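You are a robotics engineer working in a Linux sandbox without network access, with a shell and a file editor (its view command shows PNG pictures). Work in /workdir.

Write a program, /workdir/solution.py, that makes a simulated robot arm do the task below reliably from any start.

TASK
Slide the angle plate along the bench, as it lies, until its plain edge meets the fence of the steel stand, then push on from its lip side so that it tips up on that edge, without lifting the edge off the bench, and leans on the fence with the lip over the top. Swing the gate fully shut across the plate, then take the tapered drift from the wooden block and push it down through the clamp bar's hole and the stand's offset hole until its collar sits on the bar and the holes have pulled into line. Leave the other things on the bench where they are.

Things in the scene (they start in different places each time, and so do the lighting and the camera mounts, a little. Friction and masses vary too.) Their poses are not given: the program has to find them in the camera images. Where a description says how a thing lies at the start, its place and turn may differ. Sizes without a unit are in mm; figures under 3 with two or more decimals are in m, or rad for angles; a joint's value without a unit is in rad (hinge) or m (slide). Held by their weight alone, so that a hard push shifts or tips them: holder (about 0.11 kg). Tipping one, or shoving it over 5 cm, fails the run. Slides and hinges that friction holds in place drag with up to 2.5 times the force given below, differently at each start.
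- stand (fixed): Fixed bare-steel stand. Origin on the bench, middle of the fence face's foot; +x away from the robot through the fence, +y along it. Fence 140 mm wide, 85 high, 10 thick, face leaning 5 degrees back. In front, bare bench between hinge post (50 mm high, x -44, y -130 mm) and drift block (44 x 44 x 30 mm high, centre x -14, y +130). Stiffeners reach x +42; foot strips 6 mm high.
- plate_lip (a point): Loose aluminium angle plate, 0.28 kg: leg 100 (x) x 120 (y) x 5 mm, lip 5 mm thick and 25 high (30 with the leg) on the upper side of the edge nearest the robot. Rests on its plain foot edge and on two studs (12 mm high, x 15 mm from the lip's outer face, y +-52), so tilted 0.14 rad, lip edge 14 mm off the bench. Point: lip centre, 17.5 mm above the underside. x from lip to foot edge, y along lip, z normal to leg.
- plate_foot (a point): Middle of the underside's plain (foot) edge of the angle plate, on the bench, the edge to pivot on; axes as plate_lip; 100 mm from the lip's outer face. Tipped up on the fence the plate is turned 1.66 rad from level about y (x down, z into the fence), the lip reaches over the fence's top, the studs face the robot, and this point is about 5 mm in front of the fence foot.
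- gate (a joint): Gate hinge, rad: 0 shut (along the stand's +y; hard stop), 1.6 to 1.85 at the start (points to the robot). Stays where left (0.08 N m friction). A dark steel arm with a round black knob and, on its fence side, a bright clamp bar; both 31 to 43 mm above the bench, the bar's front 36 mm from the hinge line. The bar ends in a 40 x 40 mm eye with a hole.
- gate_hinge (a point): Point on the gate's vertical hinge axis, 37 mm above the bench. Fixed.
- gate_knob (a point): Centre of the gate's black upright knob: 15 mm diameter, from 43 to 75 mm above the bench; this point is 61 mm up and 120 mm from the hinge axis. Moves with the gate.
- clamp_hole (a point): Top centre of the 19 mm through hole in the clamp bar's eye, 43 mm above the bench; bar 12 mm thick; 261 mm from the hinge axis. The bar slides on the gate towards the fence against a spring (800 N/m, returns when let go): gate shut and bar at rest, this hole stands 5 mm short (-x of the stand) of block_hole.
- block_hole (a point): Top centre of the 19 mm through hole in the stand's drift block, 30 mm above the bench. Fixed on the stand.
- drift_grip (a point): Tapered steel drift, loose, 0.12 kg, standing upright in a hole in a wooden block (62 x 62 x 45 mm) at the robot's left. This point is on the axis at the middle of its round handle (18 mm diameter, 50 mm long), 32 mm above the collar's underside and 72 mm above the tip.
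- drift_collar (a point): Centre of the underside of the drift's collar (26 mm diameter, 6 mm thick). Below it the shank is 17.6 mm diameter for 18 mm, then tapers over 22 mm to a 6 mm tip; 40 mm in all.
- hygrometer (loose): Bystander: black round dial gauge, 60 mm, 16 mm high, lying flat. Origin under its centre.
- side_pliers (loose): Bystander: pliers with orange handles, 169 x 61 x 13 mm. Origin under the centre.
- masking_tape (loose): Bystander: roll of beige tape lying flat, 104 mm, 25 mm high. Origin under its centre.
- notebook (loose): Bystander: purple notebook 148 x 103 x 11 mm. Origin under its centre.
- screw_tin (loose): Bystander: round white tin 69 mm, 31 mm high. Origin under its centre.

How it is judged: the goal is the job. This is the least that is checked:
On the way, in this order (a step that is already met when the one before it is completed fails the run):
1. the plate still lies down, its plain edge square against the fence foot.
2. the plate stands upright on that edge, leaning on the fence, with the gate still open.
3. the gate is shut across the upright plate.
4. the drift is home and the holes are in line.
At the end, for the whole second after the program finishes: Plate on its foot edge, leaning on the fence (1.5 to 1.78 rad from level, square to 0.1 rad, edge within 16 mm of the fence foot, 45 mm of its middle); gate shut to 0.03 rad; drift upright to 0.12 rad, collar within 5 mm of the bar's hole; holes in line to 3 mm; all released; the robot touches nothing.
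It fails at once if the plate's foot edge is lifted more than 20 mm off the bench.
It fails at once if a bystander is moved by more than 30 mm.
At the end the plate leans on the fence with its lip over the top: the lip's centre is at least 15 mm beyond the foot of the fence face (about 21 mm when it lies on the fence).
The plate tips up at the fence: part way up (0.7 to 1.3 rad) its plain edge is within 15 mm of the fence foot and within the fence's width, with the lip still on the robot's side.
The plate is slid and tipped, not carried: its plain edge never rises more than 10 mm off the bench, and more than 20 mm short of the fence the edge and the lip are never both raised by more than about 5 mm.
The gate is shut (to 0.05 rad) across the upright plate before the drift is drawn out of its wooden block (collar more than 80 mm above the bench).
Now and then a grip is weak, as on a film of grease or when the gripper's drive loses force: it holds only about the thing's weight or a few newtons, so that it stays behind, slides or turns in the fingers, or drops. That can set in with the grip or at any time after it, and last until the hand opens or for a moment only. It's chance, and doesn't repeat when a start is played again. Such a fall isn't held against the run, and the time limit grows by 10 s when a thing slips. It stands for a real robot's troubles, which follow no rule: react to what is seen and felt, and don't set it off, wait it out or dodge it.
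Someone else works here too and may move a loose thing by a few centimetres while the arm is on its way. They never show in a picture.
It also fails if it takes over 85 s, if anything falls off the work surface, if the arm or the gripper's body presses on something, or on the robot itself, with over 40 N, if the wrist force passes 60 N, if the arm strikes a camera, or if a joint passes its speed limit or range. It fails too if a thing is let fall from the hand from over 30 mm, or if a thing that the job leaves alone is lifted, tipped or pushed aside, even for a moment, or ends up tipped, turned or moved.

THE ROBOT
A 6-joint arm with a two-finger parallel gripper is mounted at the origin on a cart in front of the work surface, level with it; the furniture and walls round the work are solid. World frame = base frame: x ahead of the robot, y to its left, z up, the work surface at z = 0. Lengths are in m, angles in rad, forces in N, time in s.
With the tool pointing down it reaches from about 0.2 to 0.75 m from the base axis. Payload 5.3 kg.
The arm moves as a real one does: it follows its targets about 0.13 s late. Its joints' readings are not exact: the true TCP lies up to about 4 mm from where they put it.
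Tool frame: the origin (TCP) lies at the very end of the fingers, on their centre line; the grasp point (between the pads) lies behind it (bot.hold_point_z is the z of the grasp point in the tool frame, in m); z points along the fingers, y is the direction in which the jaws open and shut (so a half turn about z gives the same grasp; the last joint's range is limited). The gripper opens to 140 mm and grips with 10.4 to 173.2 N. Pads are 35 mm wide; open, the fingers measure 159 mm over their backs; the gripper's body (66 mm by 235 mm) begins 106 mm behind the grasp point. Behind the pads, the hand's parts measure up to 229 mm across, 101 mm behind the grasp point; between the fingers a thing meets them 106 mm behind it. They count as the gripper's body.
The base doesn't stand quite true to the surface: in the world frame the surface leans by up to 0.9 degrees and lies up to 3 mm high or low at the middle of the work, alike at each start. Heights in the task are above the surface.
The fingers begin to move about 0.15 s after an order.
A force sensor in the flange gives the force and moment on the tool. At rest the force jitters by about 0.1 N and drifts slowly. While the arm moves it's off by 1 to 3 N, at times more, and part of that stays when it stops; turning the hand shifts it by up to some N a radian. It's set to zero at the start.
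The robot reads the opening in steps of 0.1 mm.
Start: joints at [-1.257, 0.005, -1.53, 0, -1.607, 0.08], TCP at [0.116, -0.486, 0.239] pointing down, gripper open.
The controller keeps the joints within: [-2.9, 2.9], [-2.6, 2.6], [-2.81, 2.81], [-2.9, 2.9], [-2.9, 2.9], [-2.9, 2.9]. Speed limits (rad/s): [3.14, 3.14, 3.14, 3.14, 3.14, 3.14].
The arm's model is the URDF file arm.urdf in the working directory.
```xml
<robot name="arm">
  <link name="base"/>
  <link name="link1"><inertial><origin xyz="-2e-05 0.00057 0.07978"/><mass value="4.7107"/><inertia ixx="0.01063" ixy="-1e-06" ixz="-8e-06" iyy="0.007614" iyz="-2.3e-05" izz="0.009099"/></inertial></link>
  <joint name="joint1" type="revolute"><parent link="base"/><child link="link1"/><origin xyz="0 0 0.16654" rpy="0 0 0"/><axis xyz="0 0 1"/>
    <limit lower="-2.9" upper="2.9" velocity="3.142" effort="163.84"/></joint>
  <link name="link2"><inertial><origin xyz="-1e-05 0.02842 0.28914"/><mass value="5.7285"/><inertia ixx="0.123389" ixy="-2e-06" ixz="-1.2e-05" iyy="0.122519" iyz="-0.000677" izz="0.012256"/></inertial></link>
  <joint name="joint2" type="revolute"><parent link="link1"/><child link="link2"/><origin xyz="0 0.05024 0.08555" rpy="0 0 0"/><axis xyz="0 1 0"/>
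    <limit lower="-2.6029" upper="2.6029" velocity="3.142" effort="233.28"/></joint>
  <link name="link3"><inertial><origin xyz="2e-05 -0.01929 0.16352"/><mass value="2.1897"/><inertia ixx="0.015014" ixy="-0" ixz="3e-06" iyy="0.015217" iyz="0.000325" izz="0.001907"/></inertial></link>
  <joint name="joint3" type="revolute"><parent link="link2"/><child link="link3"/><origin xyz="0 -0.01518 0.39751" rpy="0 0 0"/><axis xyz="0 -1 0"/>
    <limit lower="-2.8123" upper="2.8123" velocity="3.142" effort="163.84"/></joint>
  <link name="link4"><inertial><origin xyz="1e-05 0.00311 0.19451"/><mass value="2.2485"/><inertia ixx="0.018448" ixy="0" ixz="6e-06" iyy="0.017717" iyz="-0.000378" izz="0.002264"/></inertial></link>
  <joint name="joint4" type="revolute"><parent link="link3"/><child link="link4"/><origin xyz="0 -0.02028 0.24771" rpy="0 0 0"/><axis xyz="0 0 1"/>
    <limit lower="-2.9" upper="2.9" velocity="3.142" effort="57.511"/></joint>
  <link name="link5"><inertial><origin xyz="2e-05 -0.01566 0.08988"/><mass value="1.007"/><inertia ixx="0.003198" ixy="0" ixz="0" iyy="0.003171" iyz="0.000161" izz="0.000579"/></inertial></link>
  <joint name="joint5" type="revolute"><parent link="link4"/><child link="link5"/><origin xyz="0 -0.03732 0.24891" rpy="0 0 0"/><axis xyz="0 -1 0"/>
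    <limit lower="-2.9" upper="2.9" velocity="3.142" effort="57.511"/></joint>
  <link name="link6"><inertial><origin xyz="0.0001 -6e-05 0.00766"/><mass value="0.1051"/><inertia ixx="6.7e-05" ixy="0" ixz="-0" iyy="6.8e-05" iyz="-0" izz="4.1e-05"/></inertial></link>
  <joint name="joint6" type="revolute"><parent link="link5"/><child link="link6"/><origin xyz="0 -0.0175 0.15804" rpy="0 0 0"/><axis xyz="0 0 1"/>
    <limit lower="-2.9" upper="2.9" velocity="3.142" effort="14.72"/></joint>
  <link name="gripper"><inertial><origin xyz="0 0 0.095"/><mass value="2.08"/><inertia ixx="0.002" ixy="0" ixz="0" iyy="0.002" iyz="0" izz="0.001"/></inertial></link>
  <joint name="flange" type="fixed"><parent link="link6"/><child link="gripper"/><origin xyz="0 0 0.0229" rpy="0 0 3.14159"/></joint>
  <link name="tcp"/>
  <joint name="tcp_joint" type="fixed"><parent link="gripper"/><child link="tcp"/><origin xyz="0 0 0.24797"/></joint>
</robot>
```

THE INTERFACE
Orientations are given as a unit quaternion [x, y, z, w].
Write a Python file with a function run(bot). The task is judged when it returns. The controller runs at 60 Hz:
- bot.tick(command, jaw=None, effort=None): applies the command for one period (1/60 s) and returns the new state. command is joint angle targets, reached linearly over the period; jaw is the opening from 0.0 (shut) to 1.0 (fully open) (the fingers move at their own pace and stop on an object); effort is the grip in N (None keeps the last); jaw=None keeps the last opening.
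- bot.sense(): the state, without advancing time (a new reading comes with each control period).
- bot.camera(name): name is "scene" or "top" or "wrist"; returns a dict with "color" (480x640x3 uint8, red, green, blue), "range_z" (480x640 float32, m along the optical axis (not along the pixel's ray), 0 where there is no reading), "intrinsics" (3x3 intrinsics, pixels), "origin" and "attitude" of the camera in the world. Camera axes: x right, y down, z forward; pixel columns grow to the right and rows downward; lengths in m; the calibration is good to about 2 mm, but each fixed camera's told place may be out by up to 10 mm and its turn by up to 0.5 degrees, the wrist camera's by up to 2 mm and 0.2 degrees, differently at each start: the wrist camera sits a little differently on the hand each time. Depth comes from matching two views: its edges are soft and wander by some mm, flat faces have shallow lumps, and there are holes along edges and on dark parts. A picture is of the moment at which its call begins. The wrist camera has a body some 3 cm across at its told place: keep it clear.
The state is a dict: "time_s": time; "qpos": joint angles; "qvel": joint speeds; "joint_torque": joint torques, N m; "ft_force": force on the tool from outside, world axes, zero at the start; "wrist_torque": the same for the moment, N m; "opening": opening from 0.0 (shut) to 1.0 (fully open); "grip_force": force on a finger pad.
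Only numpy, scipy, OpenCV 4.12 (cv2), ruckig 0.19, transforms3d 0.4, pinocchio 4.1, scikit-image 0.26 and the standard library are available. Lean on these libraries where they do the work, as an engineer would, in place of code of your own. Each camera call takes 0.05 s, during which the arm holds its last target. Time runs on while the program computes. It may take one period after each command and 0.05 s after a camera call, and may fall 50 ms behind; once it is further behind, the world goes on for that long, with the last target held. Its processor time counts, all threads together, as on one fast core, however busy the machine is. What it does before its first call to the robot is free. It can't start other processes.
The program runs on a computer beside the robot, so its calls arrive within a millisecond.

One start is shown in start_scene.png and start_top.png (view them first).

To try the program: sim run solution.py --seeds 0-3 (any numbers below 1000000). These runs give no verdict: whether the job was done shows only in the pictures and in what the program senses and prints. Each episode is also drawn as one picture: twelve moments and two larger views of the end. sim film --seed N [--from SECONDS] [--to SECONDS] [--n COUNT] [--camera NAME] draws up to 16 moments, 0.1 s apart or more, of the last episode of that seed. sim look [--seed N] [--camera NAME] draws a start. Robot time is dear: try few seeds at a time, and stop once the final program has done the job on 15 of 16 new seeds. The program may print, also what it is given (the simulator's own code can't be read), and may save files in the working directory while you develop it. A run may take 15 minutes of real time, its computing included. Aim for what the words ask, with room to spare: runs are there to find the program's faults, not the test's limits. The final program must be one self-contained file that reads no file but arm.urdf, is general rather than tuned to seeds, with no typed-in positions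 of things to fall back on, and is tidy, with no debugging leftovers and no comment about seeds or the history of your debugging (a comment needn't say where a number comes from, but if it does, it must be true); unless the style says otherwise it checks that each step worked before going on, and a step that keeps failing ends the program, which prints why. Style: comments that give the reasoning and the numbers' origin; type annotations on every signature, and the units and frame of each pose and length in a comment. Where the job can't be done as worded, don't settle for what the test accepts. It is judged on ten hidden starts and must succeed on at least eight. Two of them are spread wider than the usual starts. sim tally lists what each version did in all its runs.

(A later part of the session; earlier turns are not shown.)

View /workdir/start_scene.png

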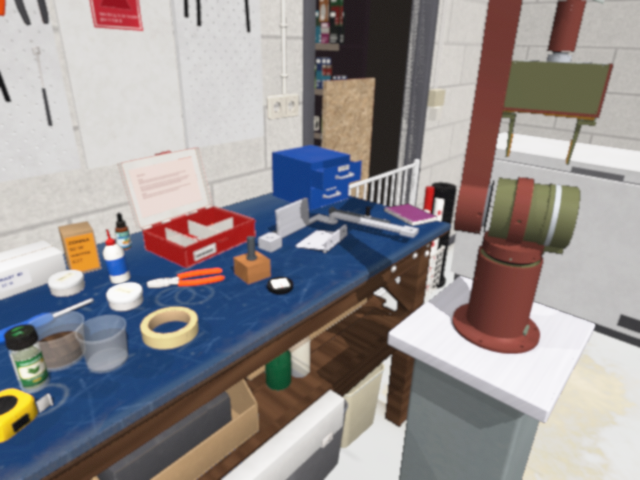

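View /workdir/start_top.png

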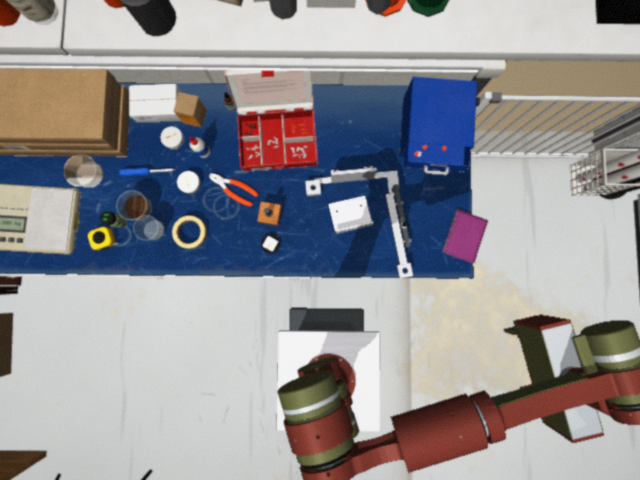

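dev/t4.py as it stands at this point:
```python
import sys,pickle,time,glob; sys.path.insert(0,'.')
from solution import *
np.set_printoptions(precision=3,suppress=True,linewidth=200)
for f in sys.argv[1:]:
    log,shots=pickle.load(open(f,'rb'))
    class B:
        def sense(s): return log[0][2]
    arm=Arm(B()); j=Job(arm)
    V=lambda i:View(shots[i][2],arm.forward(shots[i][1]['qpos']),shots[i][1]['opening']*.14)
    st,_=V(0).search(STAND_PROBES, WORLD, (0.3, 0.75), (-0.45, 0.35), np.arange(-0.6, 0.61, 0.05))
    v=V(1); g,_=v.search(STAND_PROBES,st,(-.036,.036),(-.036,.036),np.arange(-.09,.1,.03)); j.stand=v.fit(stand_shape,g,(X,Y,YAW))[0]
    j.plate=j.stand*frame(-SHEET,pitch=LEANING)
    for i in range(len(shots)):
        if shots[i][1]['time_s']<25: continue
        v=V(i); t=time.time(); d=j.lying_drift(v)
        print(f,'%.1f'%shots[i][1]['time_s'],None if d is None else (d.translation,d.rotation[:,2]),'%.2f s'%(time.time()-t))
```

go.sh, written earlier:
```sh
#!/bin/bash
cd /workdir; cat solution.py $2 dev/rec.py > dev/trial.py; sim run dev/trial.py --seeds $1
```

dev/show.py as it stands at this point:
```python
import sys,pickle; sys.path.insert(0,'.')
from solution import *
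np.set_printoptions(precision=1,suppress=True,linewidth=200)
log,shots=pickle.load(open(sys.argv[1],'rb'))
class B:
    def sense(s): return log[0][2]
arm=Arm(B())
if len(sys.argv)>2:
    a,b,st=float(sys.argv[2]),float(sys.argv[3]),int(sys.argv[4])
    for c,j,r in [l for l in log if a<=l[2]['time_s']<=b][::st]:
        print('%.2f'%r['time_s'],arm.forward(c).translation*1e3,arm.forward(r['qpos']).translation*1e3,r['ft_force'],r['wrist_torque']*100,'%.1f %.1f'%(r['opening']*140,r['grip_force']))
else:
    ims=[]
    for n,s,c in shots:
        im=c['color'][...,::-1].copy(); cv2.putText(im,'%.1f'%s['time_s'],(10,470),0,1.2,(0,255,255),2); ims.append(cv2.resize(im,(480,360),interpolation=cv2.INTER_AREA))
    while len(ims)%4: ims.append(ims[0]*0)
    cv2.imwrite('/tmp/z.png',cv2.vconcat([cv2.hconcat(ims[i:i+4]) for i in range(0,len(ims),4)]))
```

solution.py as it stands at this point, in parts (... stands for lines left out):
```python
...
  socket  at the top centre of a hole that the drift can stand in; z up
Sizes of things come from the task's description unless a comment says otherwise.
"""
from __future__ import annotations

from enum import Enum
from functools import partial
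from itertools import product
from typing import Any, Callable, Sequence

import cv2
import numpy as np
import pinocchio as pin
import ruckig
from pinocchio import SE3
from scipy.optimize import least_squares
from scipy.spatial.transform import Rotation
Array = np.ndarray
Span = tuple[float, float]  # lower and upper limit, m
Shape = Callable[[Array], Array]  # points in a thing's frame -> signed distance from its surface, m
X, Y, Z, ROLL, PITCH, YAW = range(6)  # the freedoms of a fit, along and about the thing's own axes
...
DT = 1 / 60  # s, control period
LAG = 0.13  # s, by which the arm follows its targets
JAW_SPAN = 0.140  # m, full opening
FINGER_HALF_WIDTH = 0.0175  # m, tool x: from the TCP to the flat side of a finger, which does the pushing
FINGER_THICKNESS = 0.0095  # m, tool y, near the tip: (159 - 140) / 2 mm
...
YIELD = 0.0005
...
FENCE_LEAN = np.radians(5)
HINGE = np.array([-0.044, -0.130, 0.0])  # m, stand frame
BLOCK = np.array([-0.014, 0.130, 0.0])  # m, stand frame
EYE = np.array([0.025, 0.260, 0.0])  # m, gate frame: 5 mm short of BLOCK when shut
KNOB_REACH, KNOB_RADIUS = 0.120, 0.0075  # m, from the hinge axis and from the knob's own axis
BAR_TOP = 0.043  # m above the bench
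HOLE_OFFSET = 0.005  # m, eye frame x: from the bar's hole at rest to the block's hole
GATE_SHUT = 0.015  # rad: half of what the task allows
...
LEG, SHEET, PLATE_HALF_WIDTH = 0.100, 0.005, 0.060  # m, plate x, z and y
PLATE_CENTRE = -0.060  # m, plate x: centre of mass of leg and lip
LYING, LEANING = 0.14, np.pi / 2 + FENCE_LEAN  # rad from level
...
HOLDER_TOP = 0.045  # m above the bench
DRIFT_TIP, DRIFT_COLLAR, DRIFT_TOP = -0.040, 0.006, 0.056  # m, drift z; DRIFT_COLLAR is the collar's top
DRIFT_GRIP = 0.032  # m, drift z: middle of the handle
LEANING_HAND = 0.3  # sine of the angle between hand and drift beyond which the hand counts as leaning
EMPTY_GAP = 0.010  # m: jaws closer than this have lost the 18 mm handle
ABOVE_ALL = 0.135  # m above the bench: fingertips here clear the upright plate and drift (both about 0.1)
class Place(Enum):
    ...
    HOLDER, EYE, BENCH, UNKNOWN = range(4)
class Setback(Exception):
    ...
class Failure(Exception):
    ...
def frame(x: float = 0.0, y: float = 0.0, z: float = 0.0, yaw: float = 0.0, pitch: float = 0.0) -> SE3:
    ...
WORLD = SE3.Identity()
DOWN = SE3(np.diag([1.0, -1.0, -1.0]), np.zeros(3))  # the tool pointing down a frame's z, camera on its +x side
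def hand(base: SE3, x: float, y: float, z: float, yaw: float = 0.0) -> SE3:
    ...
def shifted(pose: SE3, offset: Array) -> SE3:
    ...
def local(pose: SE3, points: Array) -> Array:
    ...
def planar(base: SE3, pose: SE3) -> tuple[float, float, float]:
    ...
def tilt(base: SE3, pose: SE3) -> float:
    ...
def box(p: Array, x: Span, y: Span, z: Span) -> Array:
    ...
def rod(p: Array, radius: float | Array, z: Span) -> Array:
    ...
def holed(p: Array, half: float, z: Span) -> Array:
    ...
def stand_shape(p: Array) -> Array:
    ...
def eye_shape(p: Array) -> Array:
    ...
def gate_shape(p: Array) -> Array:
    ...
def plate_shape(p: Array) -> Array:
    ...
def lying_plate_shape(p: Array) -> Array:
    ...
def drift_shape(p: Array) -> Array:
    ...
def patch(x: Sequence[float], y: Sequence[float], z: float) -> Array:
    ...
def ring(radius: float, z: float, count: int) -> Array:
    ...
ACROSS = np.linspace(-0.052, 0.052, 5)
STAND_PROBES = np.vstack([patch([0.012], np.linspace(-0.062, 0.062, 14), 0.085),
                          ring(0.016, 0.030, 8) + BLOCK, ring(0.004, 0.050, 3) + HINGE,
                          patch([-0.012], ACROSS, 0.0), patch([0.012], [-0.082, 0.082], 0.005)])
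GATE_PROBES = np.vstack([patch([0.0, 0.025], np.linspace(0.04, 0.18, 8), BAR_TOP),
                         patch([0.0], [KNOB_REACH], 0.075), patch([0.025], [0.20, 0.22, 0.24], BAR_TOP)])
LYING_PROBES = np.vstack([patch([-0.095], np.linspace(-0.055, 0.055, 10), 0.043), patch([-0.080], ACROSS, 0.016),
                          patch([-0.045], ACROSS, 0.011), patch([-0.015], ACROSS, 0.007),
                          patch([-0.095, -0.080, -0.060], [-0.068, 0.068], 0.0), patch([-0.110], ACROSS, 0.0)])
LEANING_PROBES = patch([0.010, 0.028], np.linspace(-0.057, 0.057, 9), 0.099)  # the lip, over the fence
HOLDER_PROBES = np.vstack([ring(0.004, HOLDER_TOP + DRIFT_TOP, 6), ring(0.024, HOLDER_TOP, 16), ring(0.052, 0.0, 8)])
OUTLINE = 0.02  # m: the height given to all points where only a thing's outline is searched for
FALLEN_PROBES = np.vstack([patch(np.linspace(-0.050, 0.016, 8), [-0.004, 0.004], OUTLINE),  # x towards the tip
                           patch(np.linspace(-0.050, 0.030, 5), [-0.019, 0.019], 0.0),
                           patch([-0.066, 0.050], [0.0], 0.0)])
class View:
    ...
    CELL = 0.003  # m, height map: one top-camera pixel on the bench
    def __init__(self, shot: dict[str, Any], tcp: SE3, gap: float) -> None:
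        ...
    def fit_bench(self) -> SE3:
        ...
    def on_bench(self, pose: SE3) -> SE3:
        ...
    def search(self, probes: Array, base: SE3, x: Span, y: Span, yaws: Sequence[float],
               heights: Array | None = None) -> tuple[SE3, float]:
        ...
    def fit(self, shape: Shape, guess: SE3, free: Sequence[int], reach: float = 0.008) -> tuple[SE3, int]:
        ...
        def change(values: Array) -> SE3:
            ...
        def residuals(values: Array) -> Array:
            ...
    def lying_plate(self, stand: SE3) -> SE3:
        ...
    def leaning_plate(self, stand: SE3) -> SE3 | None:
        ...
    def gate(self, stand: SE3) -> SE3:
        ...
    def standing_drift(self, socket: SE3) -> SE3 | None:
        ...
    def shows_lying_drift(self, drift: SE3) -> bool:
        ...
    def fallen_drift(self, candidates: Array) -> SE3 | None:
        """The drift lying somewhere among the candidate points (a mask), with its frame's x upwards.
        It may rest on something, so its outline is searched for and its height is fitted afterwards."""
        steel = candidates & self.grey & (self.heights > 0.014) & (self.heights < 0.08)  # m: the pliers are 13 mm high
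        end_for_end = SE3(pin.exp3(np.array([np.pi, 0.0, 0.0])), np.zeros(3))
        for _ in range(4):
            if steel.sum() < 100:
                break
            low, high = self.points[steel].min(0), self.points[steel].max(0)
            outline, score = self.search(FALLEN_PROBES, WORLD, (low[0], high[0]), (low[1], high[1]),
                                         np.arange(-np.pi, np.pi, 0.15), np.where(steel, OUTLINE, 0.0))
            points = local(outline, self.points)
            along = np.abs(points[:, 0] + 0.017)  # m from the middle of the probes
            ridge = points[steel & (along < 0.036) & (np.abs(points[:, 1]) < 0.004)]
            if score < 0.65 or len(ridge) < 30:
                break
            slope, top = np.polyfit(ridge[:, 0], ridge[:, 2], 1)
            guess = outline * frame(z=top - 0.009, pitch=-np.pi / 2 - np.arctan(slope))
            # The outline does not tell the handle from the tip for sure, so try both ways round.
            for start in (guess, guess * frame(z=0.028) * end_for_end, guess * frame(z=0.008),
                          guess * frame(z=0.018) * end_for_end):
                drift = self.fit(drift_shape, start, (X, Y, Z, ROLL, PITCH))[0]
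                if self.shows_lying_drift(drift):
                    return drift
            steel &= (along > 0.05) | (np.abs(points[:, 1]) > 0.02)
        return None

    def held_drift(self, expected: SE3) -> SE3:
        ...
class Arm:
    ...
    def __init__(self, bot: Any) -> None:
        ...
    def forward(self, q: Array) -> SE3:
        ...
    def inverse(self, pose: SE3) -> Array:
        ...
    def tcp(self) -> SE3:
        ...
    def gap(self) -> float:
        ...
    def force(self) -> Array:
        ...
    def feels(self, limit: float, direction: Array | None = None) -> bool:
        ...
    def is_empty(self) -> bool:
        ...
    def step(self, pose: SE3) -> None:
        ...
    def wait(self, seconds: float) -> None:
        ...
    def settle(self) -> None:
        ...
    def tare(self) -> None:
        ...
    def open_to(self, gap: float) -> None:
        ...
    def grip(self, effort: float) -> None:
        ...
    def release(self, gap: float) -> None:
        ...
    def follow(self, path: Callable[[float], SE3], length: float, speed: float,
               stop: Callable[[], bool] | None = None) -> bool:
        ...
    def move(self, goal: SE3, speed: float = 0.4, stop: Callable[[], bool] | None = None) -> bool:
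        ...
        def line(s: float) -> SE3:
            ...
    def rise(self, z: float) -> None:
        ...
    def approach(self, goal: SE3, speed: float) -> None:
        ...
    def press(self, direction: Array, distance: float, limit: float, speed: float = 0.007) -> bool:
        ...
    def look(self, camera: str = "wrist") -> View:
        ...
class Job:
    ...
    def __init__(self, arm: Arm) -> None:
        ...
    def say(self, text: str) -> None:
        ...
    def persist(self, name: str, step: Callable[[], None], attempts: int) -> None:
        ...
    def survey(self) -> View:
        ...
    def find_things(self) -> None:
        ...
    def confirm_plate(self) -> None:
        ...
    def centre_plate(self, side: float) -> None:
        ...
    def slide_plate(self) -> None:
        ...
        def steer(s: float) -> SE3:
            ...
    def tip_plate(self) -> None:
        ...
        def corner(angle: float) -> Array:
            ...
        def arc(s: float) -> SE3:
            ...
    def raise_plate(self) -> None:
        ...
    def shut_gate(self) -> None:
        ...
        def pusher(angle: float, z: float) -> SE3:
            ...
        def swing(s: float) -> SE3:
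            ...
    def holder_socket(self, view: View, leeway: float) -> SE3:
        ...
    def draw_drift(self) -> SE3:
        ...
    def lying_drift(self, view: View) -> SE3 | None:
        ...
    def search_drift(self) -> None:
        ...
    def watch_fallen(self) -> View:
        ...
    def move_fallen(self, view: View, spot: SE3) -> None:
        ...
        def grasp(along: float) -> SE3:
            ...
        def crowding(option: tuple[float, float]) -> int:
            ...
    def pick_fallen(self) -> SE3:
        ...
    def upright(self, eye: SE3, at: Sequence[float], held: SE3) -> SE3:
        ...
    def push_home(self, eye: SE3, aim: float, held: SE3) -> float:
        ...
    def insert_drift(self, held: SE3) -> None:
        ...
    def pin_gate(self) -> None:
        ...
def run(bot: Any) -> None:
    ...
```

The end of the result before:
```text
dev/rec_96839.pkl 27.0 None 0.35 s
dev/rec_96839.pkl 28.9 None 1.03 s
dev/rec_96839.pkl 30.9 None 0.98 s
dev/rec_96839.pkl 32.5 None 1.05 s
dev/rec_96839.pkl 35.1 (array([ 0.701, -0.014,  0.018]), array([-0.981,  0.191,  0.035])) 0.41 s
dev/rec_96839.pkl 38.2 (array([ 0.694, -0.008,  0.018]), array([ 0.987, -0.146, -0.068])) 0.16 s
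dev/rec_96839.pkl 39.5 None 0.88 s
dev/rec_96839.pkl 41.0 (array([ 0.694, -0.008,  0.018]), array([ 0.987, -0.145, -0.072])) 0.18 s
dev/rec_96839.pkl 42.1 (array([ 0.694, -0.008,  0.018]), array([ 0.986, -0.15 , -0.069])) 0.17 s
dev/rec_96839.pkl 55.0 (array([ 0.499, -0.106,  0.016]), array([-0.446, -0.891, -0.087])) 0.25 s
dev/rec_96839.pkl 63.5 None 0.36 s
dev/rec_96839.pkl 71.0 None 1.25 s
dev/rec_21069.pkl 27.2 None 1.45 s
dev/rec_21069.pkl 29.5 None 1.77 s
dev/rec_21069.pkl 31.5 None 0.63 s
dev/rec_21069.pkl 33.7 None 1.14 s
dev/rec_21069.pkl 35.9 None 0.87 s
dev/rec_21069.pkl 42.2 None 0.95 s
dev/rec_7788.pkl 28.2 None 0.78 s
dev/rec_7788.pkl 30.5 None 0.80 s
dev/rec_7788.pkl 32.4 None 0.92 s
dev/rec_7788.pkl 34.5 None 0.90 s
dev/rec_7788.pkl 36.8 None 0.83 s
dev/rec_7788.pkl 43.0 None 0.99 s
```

```bash
cd /workdir; python3 - <<'EOF'
s=open('solution.py').read()
old=s[s.index("            for start in (guess, guess"):s.index("            steel &= (along")]
new='''            starts = (guess, guess * frame(z=0.008), guess * frame(z=0.018) * end_for_end,
                      guess * frame(z=0.028) * end_for_end)
            drift = max((self.fit(drift_shape, start, (X, Y, Z, ROLL, PITCH)) for start in starts), key=itemgetter(1))[0]
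            if self.shows_lying_drift(drift):
                return drift
'''
s=s.replace(old,new).replace("from itertools import product\n","from itertools import product\nfrom operator import itemgetter\n")
open('solution.py','w').write(s)
EOF
OPENBLAS_NUM_THREADS=1 python3 dev/t4.py dev/rec_96839.pkl;  dev/go.sh 4 dev/f_early.py; sed 's/1\.9/2.25/g' dev/f_early.py > dev/f_mid.py; dev/go.sh 11,12 dev/f_mid.py
```

```text
dev/rec_96839.pkl 27.0 None 0.32 s
dev/rec_96839.pkl 28.9 None 0.97 s
dev/rec_96839.pkl 30.9 None 0.90 s
dev/rec_96839.pkl 32.5 None 0.94 s
dev/rec_96839.pkl 35.1 (array([ 0.68 , -0.01 ,  0.019]), array([ 0.979, -0.191, -0.075])) 0.46 s
dev/rec_96839.pkl 38.2 (array([ 0.694, -0.008,  0.018]), array([ 0.987, -0.146, -0.068])) 0.25 s
dev/rec_96839.pkl 39.5 None 0.67 s
dev/rec_96839.pkl 41.0 (array([ 0.694, -0.008,  0.018]), array([ 0.987, -0.145, -0.072])) 0.24 s
dev/rec_96839.pkl 42.1 (array([ 0.694, -0.008,  0.018]), array([ 0.986, -0.15 , -0.069])) 0.24 s
dev/rec_96839.pkl 55.0 (array([ 0.499, -0.106,  0.016]), array([-0.446, -0.891, -0.087])) 0.23 s
dev/rec_96839.pkl 63.5 None 0.25 s
dev/rec_96839.pkl 71.0 None 0.90 s
seed 4: ran (73.28 s, 4.28 s of it while the program computed)
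  peaks (forces smoothed over 0.04 s; joint_speed as a share of its limit): {'wrist_N': 19.2, 'joint_speed': 0.75}
  printed:
      3.2 s  stand at [ 0.605 -0.153 -0.11 ], plate at [-0.061 -0.001 -0.126] from it (x, y, yaw)
      9.9 s  plate against the fence at [-0.    -0.     0.005]
     18.3 s  plate leans on the fence at 1.65 rad, edge at [-0.005  0.001  0.   ]
     28.0 s  gate shut to 0.003 rad
     37.1 s  placing the drift: it slipped out of the fingers
     71.8 s  drift home: collar 0.2 mm above the bar, leaning 0.03 rad
     71.8 s  done
    dev/rec_21069.pkl
seed 4 drawn, picture: /workdir/pics/film_15_4.png
1 run
seed 11: ran (70.33 s, 2.9 s of it while the program computed)
  peaks (forces smoothed over 0.04 s; joint_speed as a share of its limit): {'wrist_N': 18.75, 'joint_speed': 0.75}
  printed:
      2.9 s  stand at [ 0.617 -0.122 -0.121], plate at [-0.073  0.018 -0.15 ] from it (x, y, yaw)
     10.2 s  plate against the fence at [-0.    -0.     0.002]
     18.6 s  plate leans on the fence at 1.66 rad, edge at [-0.005 -0.001  0.   ]
     28.6 s  gate shut to 0.004 rad
     36.8 s  placing the drift: it slipped out of the fingers
     60.6 s  the drift has shifted in the fingers
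     68.8 s  drift home: collar -0.2 mm above the bar, leaning 0.02 rad
     68.8 s  done
    dev/rec_95475.pkl
seed 12: ran (69.53 s, 3.08 s of it while the program computed)
  peaks (forces smoothed over 0.04 s; joint_speed as a share of its limit): {'wrist_N': 19.06, 'joint_speed': 0.68}
  printed:
      3.3 s  stand at [ 0.601 -0.06  -0.088], plate at [-0.068 -0.008 -0.148] from it (x, y, yaw)
      9.9 s  plate against the fence at [-0.001  0.     0.003]
     18.1 s  plate leans on the fence at 1.65 rad, edge at [-0.005 -0.001  0.   ]
     28.0 s  gate shut to 0.005 rad
     35.6 s  placing the drift: it slipped out of the fingers
     68.1 s  drift home: collar 0.1 mm above the bar, leaning 0.02 rad
     68.1 s  done
    dev/rec_99182.pkl
seed 11 drawn, picture: /workdir/pics/film_17_11.png
seed 12 drawn, picture: /workdir/pics/film_17_12.png
2 run
```

```bash
cd /workdir; python3 - <<'EOF'
import pickle,cv2,numpy as np
ims=[]
for f in ('21069','95475','99182'):
    log,shots=pickle.load(open(f'dev/rec_{f}.pkl','rb'))
    for n,s,c in [shots[7]]+shots[-4:]:
        im=c['color'][...,::-1].copy(); cv2.putText(im,'%.1f'%s['time_s'],(10,470),0,1.2,(0,255,255),2); ims.append(cv2.resize(im,(400,300),interpolation=cv2.INTER_AREA))
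cv2.imwrite('/tmp/z.png',cv2.vconcat([cv2.hconcat(ims[i:i+5]) for i in range(0,15,5)]))
EOF
sim film --seed 11 --from 40 --to 68 --n 16; python3 dev/show.py dev/rec_9613.pkl 12.5 17.2 8
```

View /tmp/z.png

View /workdir/pics/part_2_11.png

```text
picture: /workdir/pics/part_2_11.png
12.51 [504.9 -74.8   7.4] [504.5 -75.    6.8] [-8.2 -2.9  5.4] [  3.7 219.6  17.3] 50.0 4.4
12.64 [505.1 -74.8  11.2] [504.5 -75.    7. ] [-7.1 -3.   1.4] [ -5.6 212.1  16.3] 50.0 4.1
12.78 [505.9 -74.9  16.3] [504.6 -75.    9.1] [-4.  -2.9 -1.6] [-13.8 139.3  13.2] 50.0 2.6
12.91 [507.1 -75.   21.4] [505.  -75.   12.5] [-3.4 -3.1 -1. ] [-11.7 133.   11.4] 50.0 2.5
13.04 [508.6 -75.1  26.3] [505.6 -75.1  16.3] [-5.2 -2.8 -1.6] [ -8.9 149.2  11.7] 50.0 2.9
13.18 [510.3 -75.2  31.1] [506.5 -75.1  20.4] [-6.3 -2.2 -0.4] [ -7.7 178.6  12.8] 50.0 3.4
13.31 [512.1 -75.3  35.9] [507.7 -75.2  24.8] [-7.3 -2.6  0.2] [ -4.8 212.2  13.2] 50.0 4.1
13.44 [514.2 -75.5  40.6] [509.2 -75.3  29.4] [-9.  -2.4  1.2] [  1.2 248.6  13.4] 50.0 4.9
13.57 [516.3 -75.6  45.3] [511.  -75.4  34.3] [-9.7 -2.1  2.2] [  9.2 278.8  15.3] 50.0 5.5
13.71 [518.7 -75.8  49.8] [513.3 -75.6  39.5] [-10.9  -2.    3.3] [ 14.9 297.6  15.3] 50.0 5.8
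13.84 [521.2 -75.9  54.2] [516.2 -75.8  45. ] [-10.4  -2.2   3.7] [ 21.8 292.9  16.2] 50.0 5.8
13.97 [524.1 -76.1  58.5] [519.8 -76.   50.9] [-10.   -1.3   4.6] [ 28.  258.7  15.2] 50.0 5.1
14.11 [527.1 -76.3  62.6] [524.2 -76.3  57.2] [-6.5 -1.4  3.7] [ 31.1 180.1  16. ] 50.0 3.6
14.24 [530.6 -76.5  66.3] [528.7 -76.7  62.5] [-4.3 -1.8  2.6] [ 29.8 132.   14. ] 50.0 2.6
14.38 [534.3 -76.7  69.8] [532.4 -76.9  66.5] [-4.  -1.4  2.4] [ 27.4 107.9  13.3] 50.0 2.2
14.51 [538.3 -76.9  72.9] [536.  -76.9  70.1] [-1.9 -2.6  0.5] [-5.5 62.5  8.3] 50.0 1.2
14.64 [542.5 -77.1  75.7] [539.7 -77.   73.3] [-1.  -2.3 -0. ] [-4.3 47.1  6.5] 50.0 0.9
14.78 [546.9 -77.3  78.3] [543.6 -77.2  76.1] [-1.7 -1.9  0.4] [ 1.1 52.5  8.3] 50.0 1.0
14.91 [551.4 -77.6  80.7] [547.8 -77.4  78.7] [-1.3 -2.2  1. ] [ 7.  51.9  9.3] 50.0 1.1
15.04 [556.  -77.8  82. ] [552.3 -77.6  81.1] [-1.1 -2.1  1.9] [12.3 52.2 10.6] 50.0 1.1
15.18 [560.6 -78.   82. ] [556.9 -77.9  82.1] [-0.7 -2.9  1.4] [-0.1 32.7 10.8] 50.0 0.7
15.31 [565.4 -78.3  82.1] [561.4 -77.7  82. ] [-0.8 -2.1  0.5] [ 5.  25.2  8.6] 50.0 0.5
15.44 [570.2 -78.5  82.1] [566.2 -77.9  82. ] [-0.4 -1.8  0.8] [ 7.7 18.   8.1] 50.0 0.4
15.57 [575.2 -78.7  82.1] [571.  -78.1  82. ] [ 0.3 -2.5  0.2] [ 6.  13.5  8.2] 50.0 0.3
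15.71 [580.2 -79.   82.1] [576.  -78.4  82. ] [-0.3 -2.5  0.7] [5.1 9.1 8.6] 50.0 0.2
15.84 [585.3 -79.2  82.2] [581.  -78.6  82.1] [ 0.7 -2.4 -0.2] [6.  4.6 8.9] 50.0 0.1
15.97 [590.4 -79.5  82.2] [586.1 -78.9  82.1] [-0.  -2.5  0.5] [5.  1.5 7.8] 50.0 0.0
16.11 [595.6 -79.7  82.2] [591.2 -79.1  82.1] [ 1.  -3.  -0.4] [ 3.3 -0.1  7.9] 50.0 0.0
16.24 [600.8 -80.   82.2] [596.3 -79.4  82.2] [ 1.1 -2.5  0.3] [ 5.2 -0.4  7.9] 50.0 0.0
16.38 [604.4 -80.2  82.3] [601.5 -79.6  82.2] [ 0.9 -2.4  0. ] [ 3.8 -3.4  7.7] 50.0 0.0
16.51 [604.5 -80.2  82.3] [604.2 -79.7  82.1] [ 1.  -2.2 -0.4] [ 3.6 -1.5  7.7] 50.0 0.0
16.64 [604.5 -80.2  82.3] [604.4 -79.7  82.2] [ 0.5 -2.3  0.1] [4.2 1.4 7.4] 50.0 0.0
16.77 [601.1 -80.   82.2] [604.4 -79.7  82.2] [ 0.6 -2.4 -0.3] [4.5 1.3 8.6] 50.0 0.0
16.91 [586.5 -79.3  82.2] [599.6 -79.4  80.9] [ 3.4 -2.8  0.2] [  1.3 -19.5   8.5] 50.0 0.0
17.04 [570.4 -78.5  82.1] [582.3 -78.1  80. ] [ 1.1 -2.1 -0.6] [4.2 0.6 8.6] 50.0 0.0
17.18 [564.6 -78.2  82.1] [568.3 -77.2  80.4] [-0.9 -2.3  0.6] [ 4.8 15.5  9.1] 50.0 0.0
```

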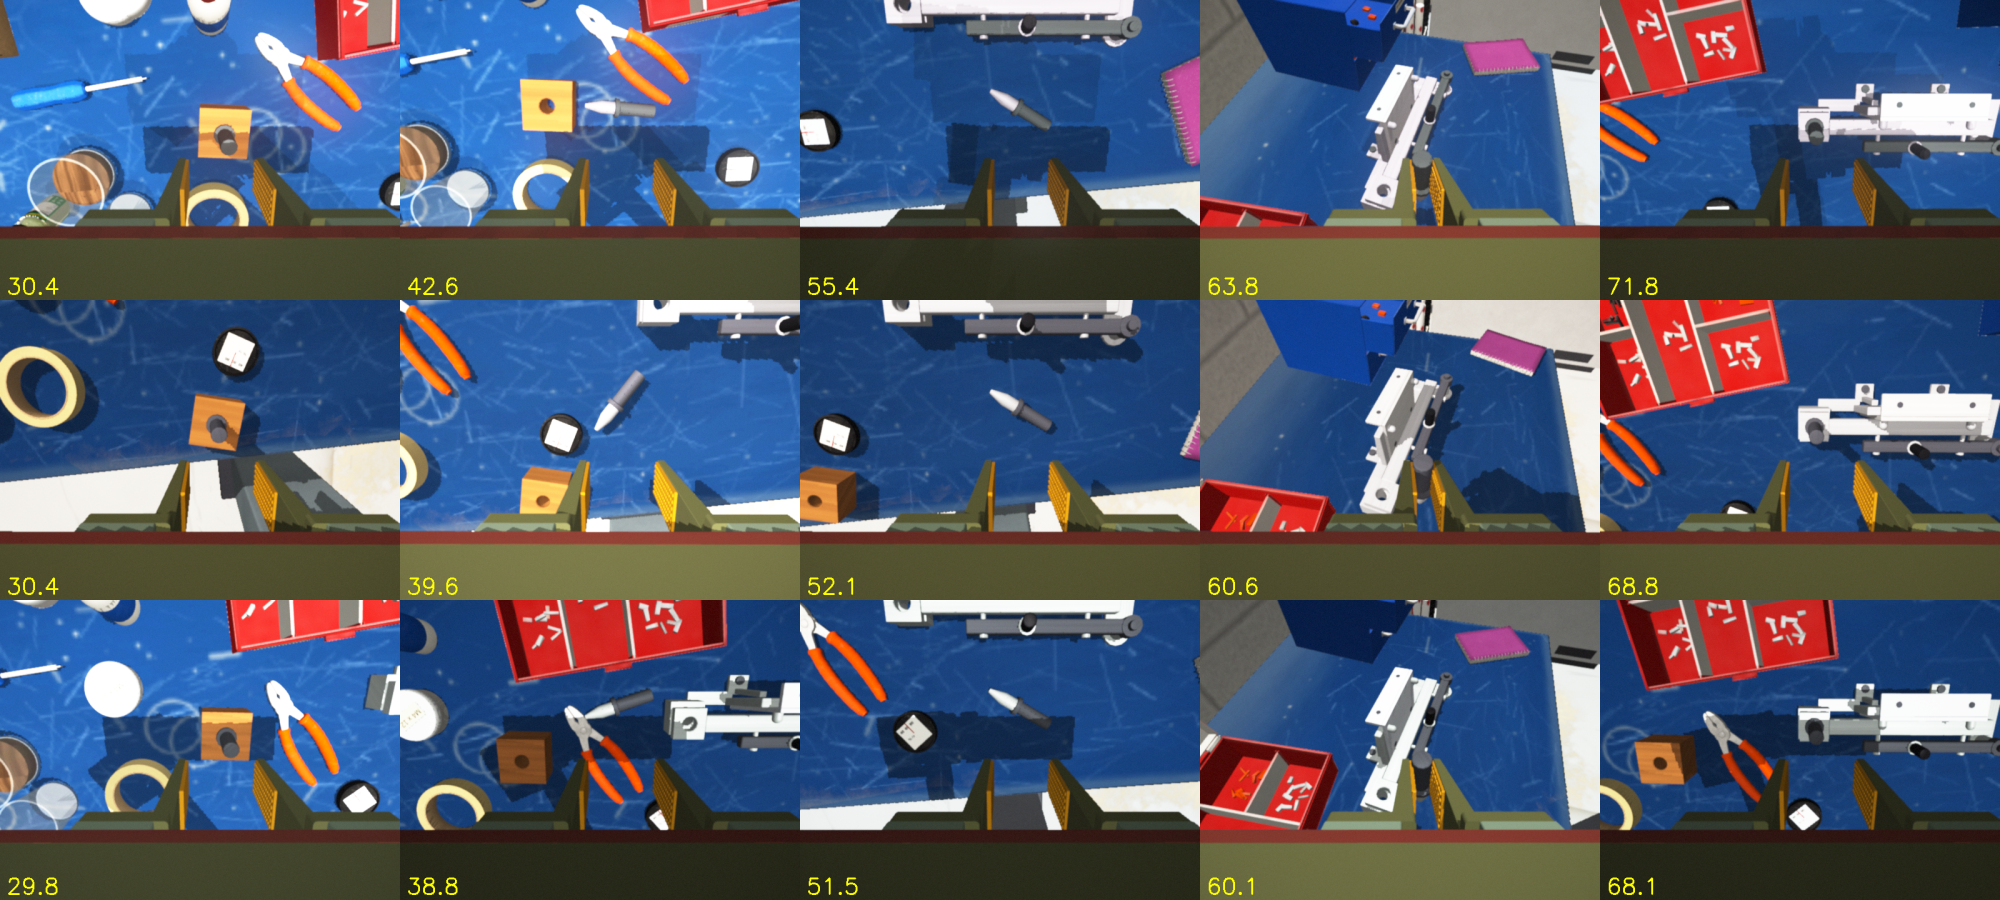

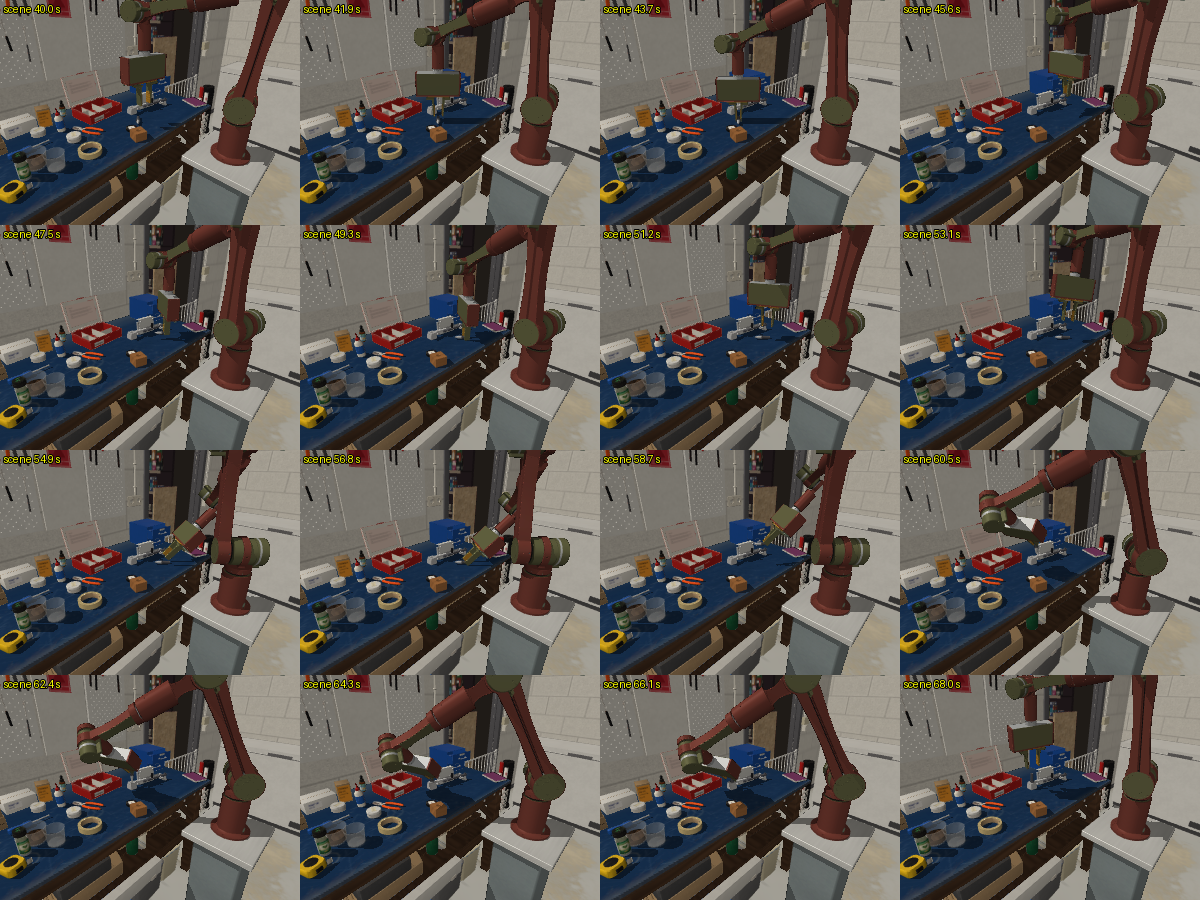

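```bash
cd /workdir; cat > dev/t5.py <<'EOF'
import sys,pickle,time,glob; sys.path.insert(0,'.')
from solution import *
np.set_printoptions(precision=4,suppress=True,linewidth=200)
im=np.zeros((800,1600,3),np.uint8)+255
for k,f in enumerate(sys.argv[1:]):
    log,shots=pickle.load(open(f,'rb'))
    class B:
        def sense(s): return log[0][2]
    arm=Arm(B())
    V=lambda i:View(shots[i][2],arm.forward(shots[i][1]['qpos']),shots[i][1]['opening']*.14)
    st,_=V(0).search(STAND_PROBES, WORLD, (0.3, 0.75), (-0.45, 0.35), np.arange(-0.6, 0.61, 0.05))
    v=V(1); g,_=v.search(STAND_PROBES,st,(-.036,.036),(-.036,.036),np.arange(-.09,.1,.03)); st=v.fit(stand_shape,g,(X,Y,YAW))[0]
    for i,col in((1,(200,200,200)),(5,(0,0,0)),(6,(0,160,0))):
        v=V(i);Q=local(st,v.points);Q=Q[(abs(Q[:,1])<.035)&(abs(Q[:,0])<.05)]
        if k<2:
            for t in Q*1000: cv2.circle(im,(int(400+800*k+t[0]*7),int(770-t[2]*7)),1,col,-1)
        if i>1:
            p=v.leaning_plate(st); print(f,i,local(st,p.translation),tilt(st,p),v.search(LEANING_PROBES, st, (-0.006, 0.006), (-0.06, 0.06), [0.0])[1],'lip',local(st,(p*frame(-.0975,0,.0175)).translation))
            if k<2 and i==5:
                W=local(st,local(p.inverse(),np.array([[0,0,0],[-.1,0,0],[-.1,0,.03],[-.095,0,.03],[-.095,0,.005],[0,0,.005]])))*1000
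                cv2.polylines(im,[np.c_[400+800*k+W[:,0]*7,770-W[:,2]*7].astype(np.int32)],True,(0,0,255))
cv2.imwrite('/tmp/y.png',im)
EOF
OPENBLAS_NUM_THREADS=1 python3 dev/t5.py dev/rec_9613.pkl dev/rec_95475.pkl dev/rec_99182.pkl dev/rec_2711.pkl
```

View /tmp/y.png

```text
dev/rec_9613.pkl 5 [-0.0092 -0.0005 -0.0002] 1.644950903367415 0.9164391623602973 lip [ 0.0155 -0.0005  0.0958]
dev/rec_9613.pkl 6 [-0.0068  0.0013  0.0003] 1.651497306957095 0.9260356691148546 lip [0.0185 0.0007 0.0961]
dev/rec_95475.pkl 5 [-0.0051  0.0008  0.0002] 1.656734725115389 0.9264112048678927 lip [0.0207 0.0008 0.0958]
dev/rec_95475.pkl 6 [-0.0062  0.0001  0.0009] 1.6611359420954264 0.9348083072238498 lip [ 0.02   -0.0004  0.0965]
dev/rec_99182.pkl 5 [-0.0048 -0.0012  0.0002] 1.6544069965515584 0.9074885050455729 lip [ 0.0207 -0.0012  0.0959]
dev/rec_99182.pkl 6 [-0.0092  0.0005  0.0001] 1.6338690076057951 0.9326838387383355 lip [ 0.0144 -0.0003  0.0963]
dev/rec_2711.pkl 5 [-0.0052  0.0005  0.0003] 1.659290507322574 0.9169353908962674 lip [0.0209 0.0005 0.0959]
dev/rec_2711.pkl 6 [-0.0057 -0.      0.0006] 1.654866629601964 0.9329398473103842 lip [ 0.0199 -0.0003  0.0963]
```

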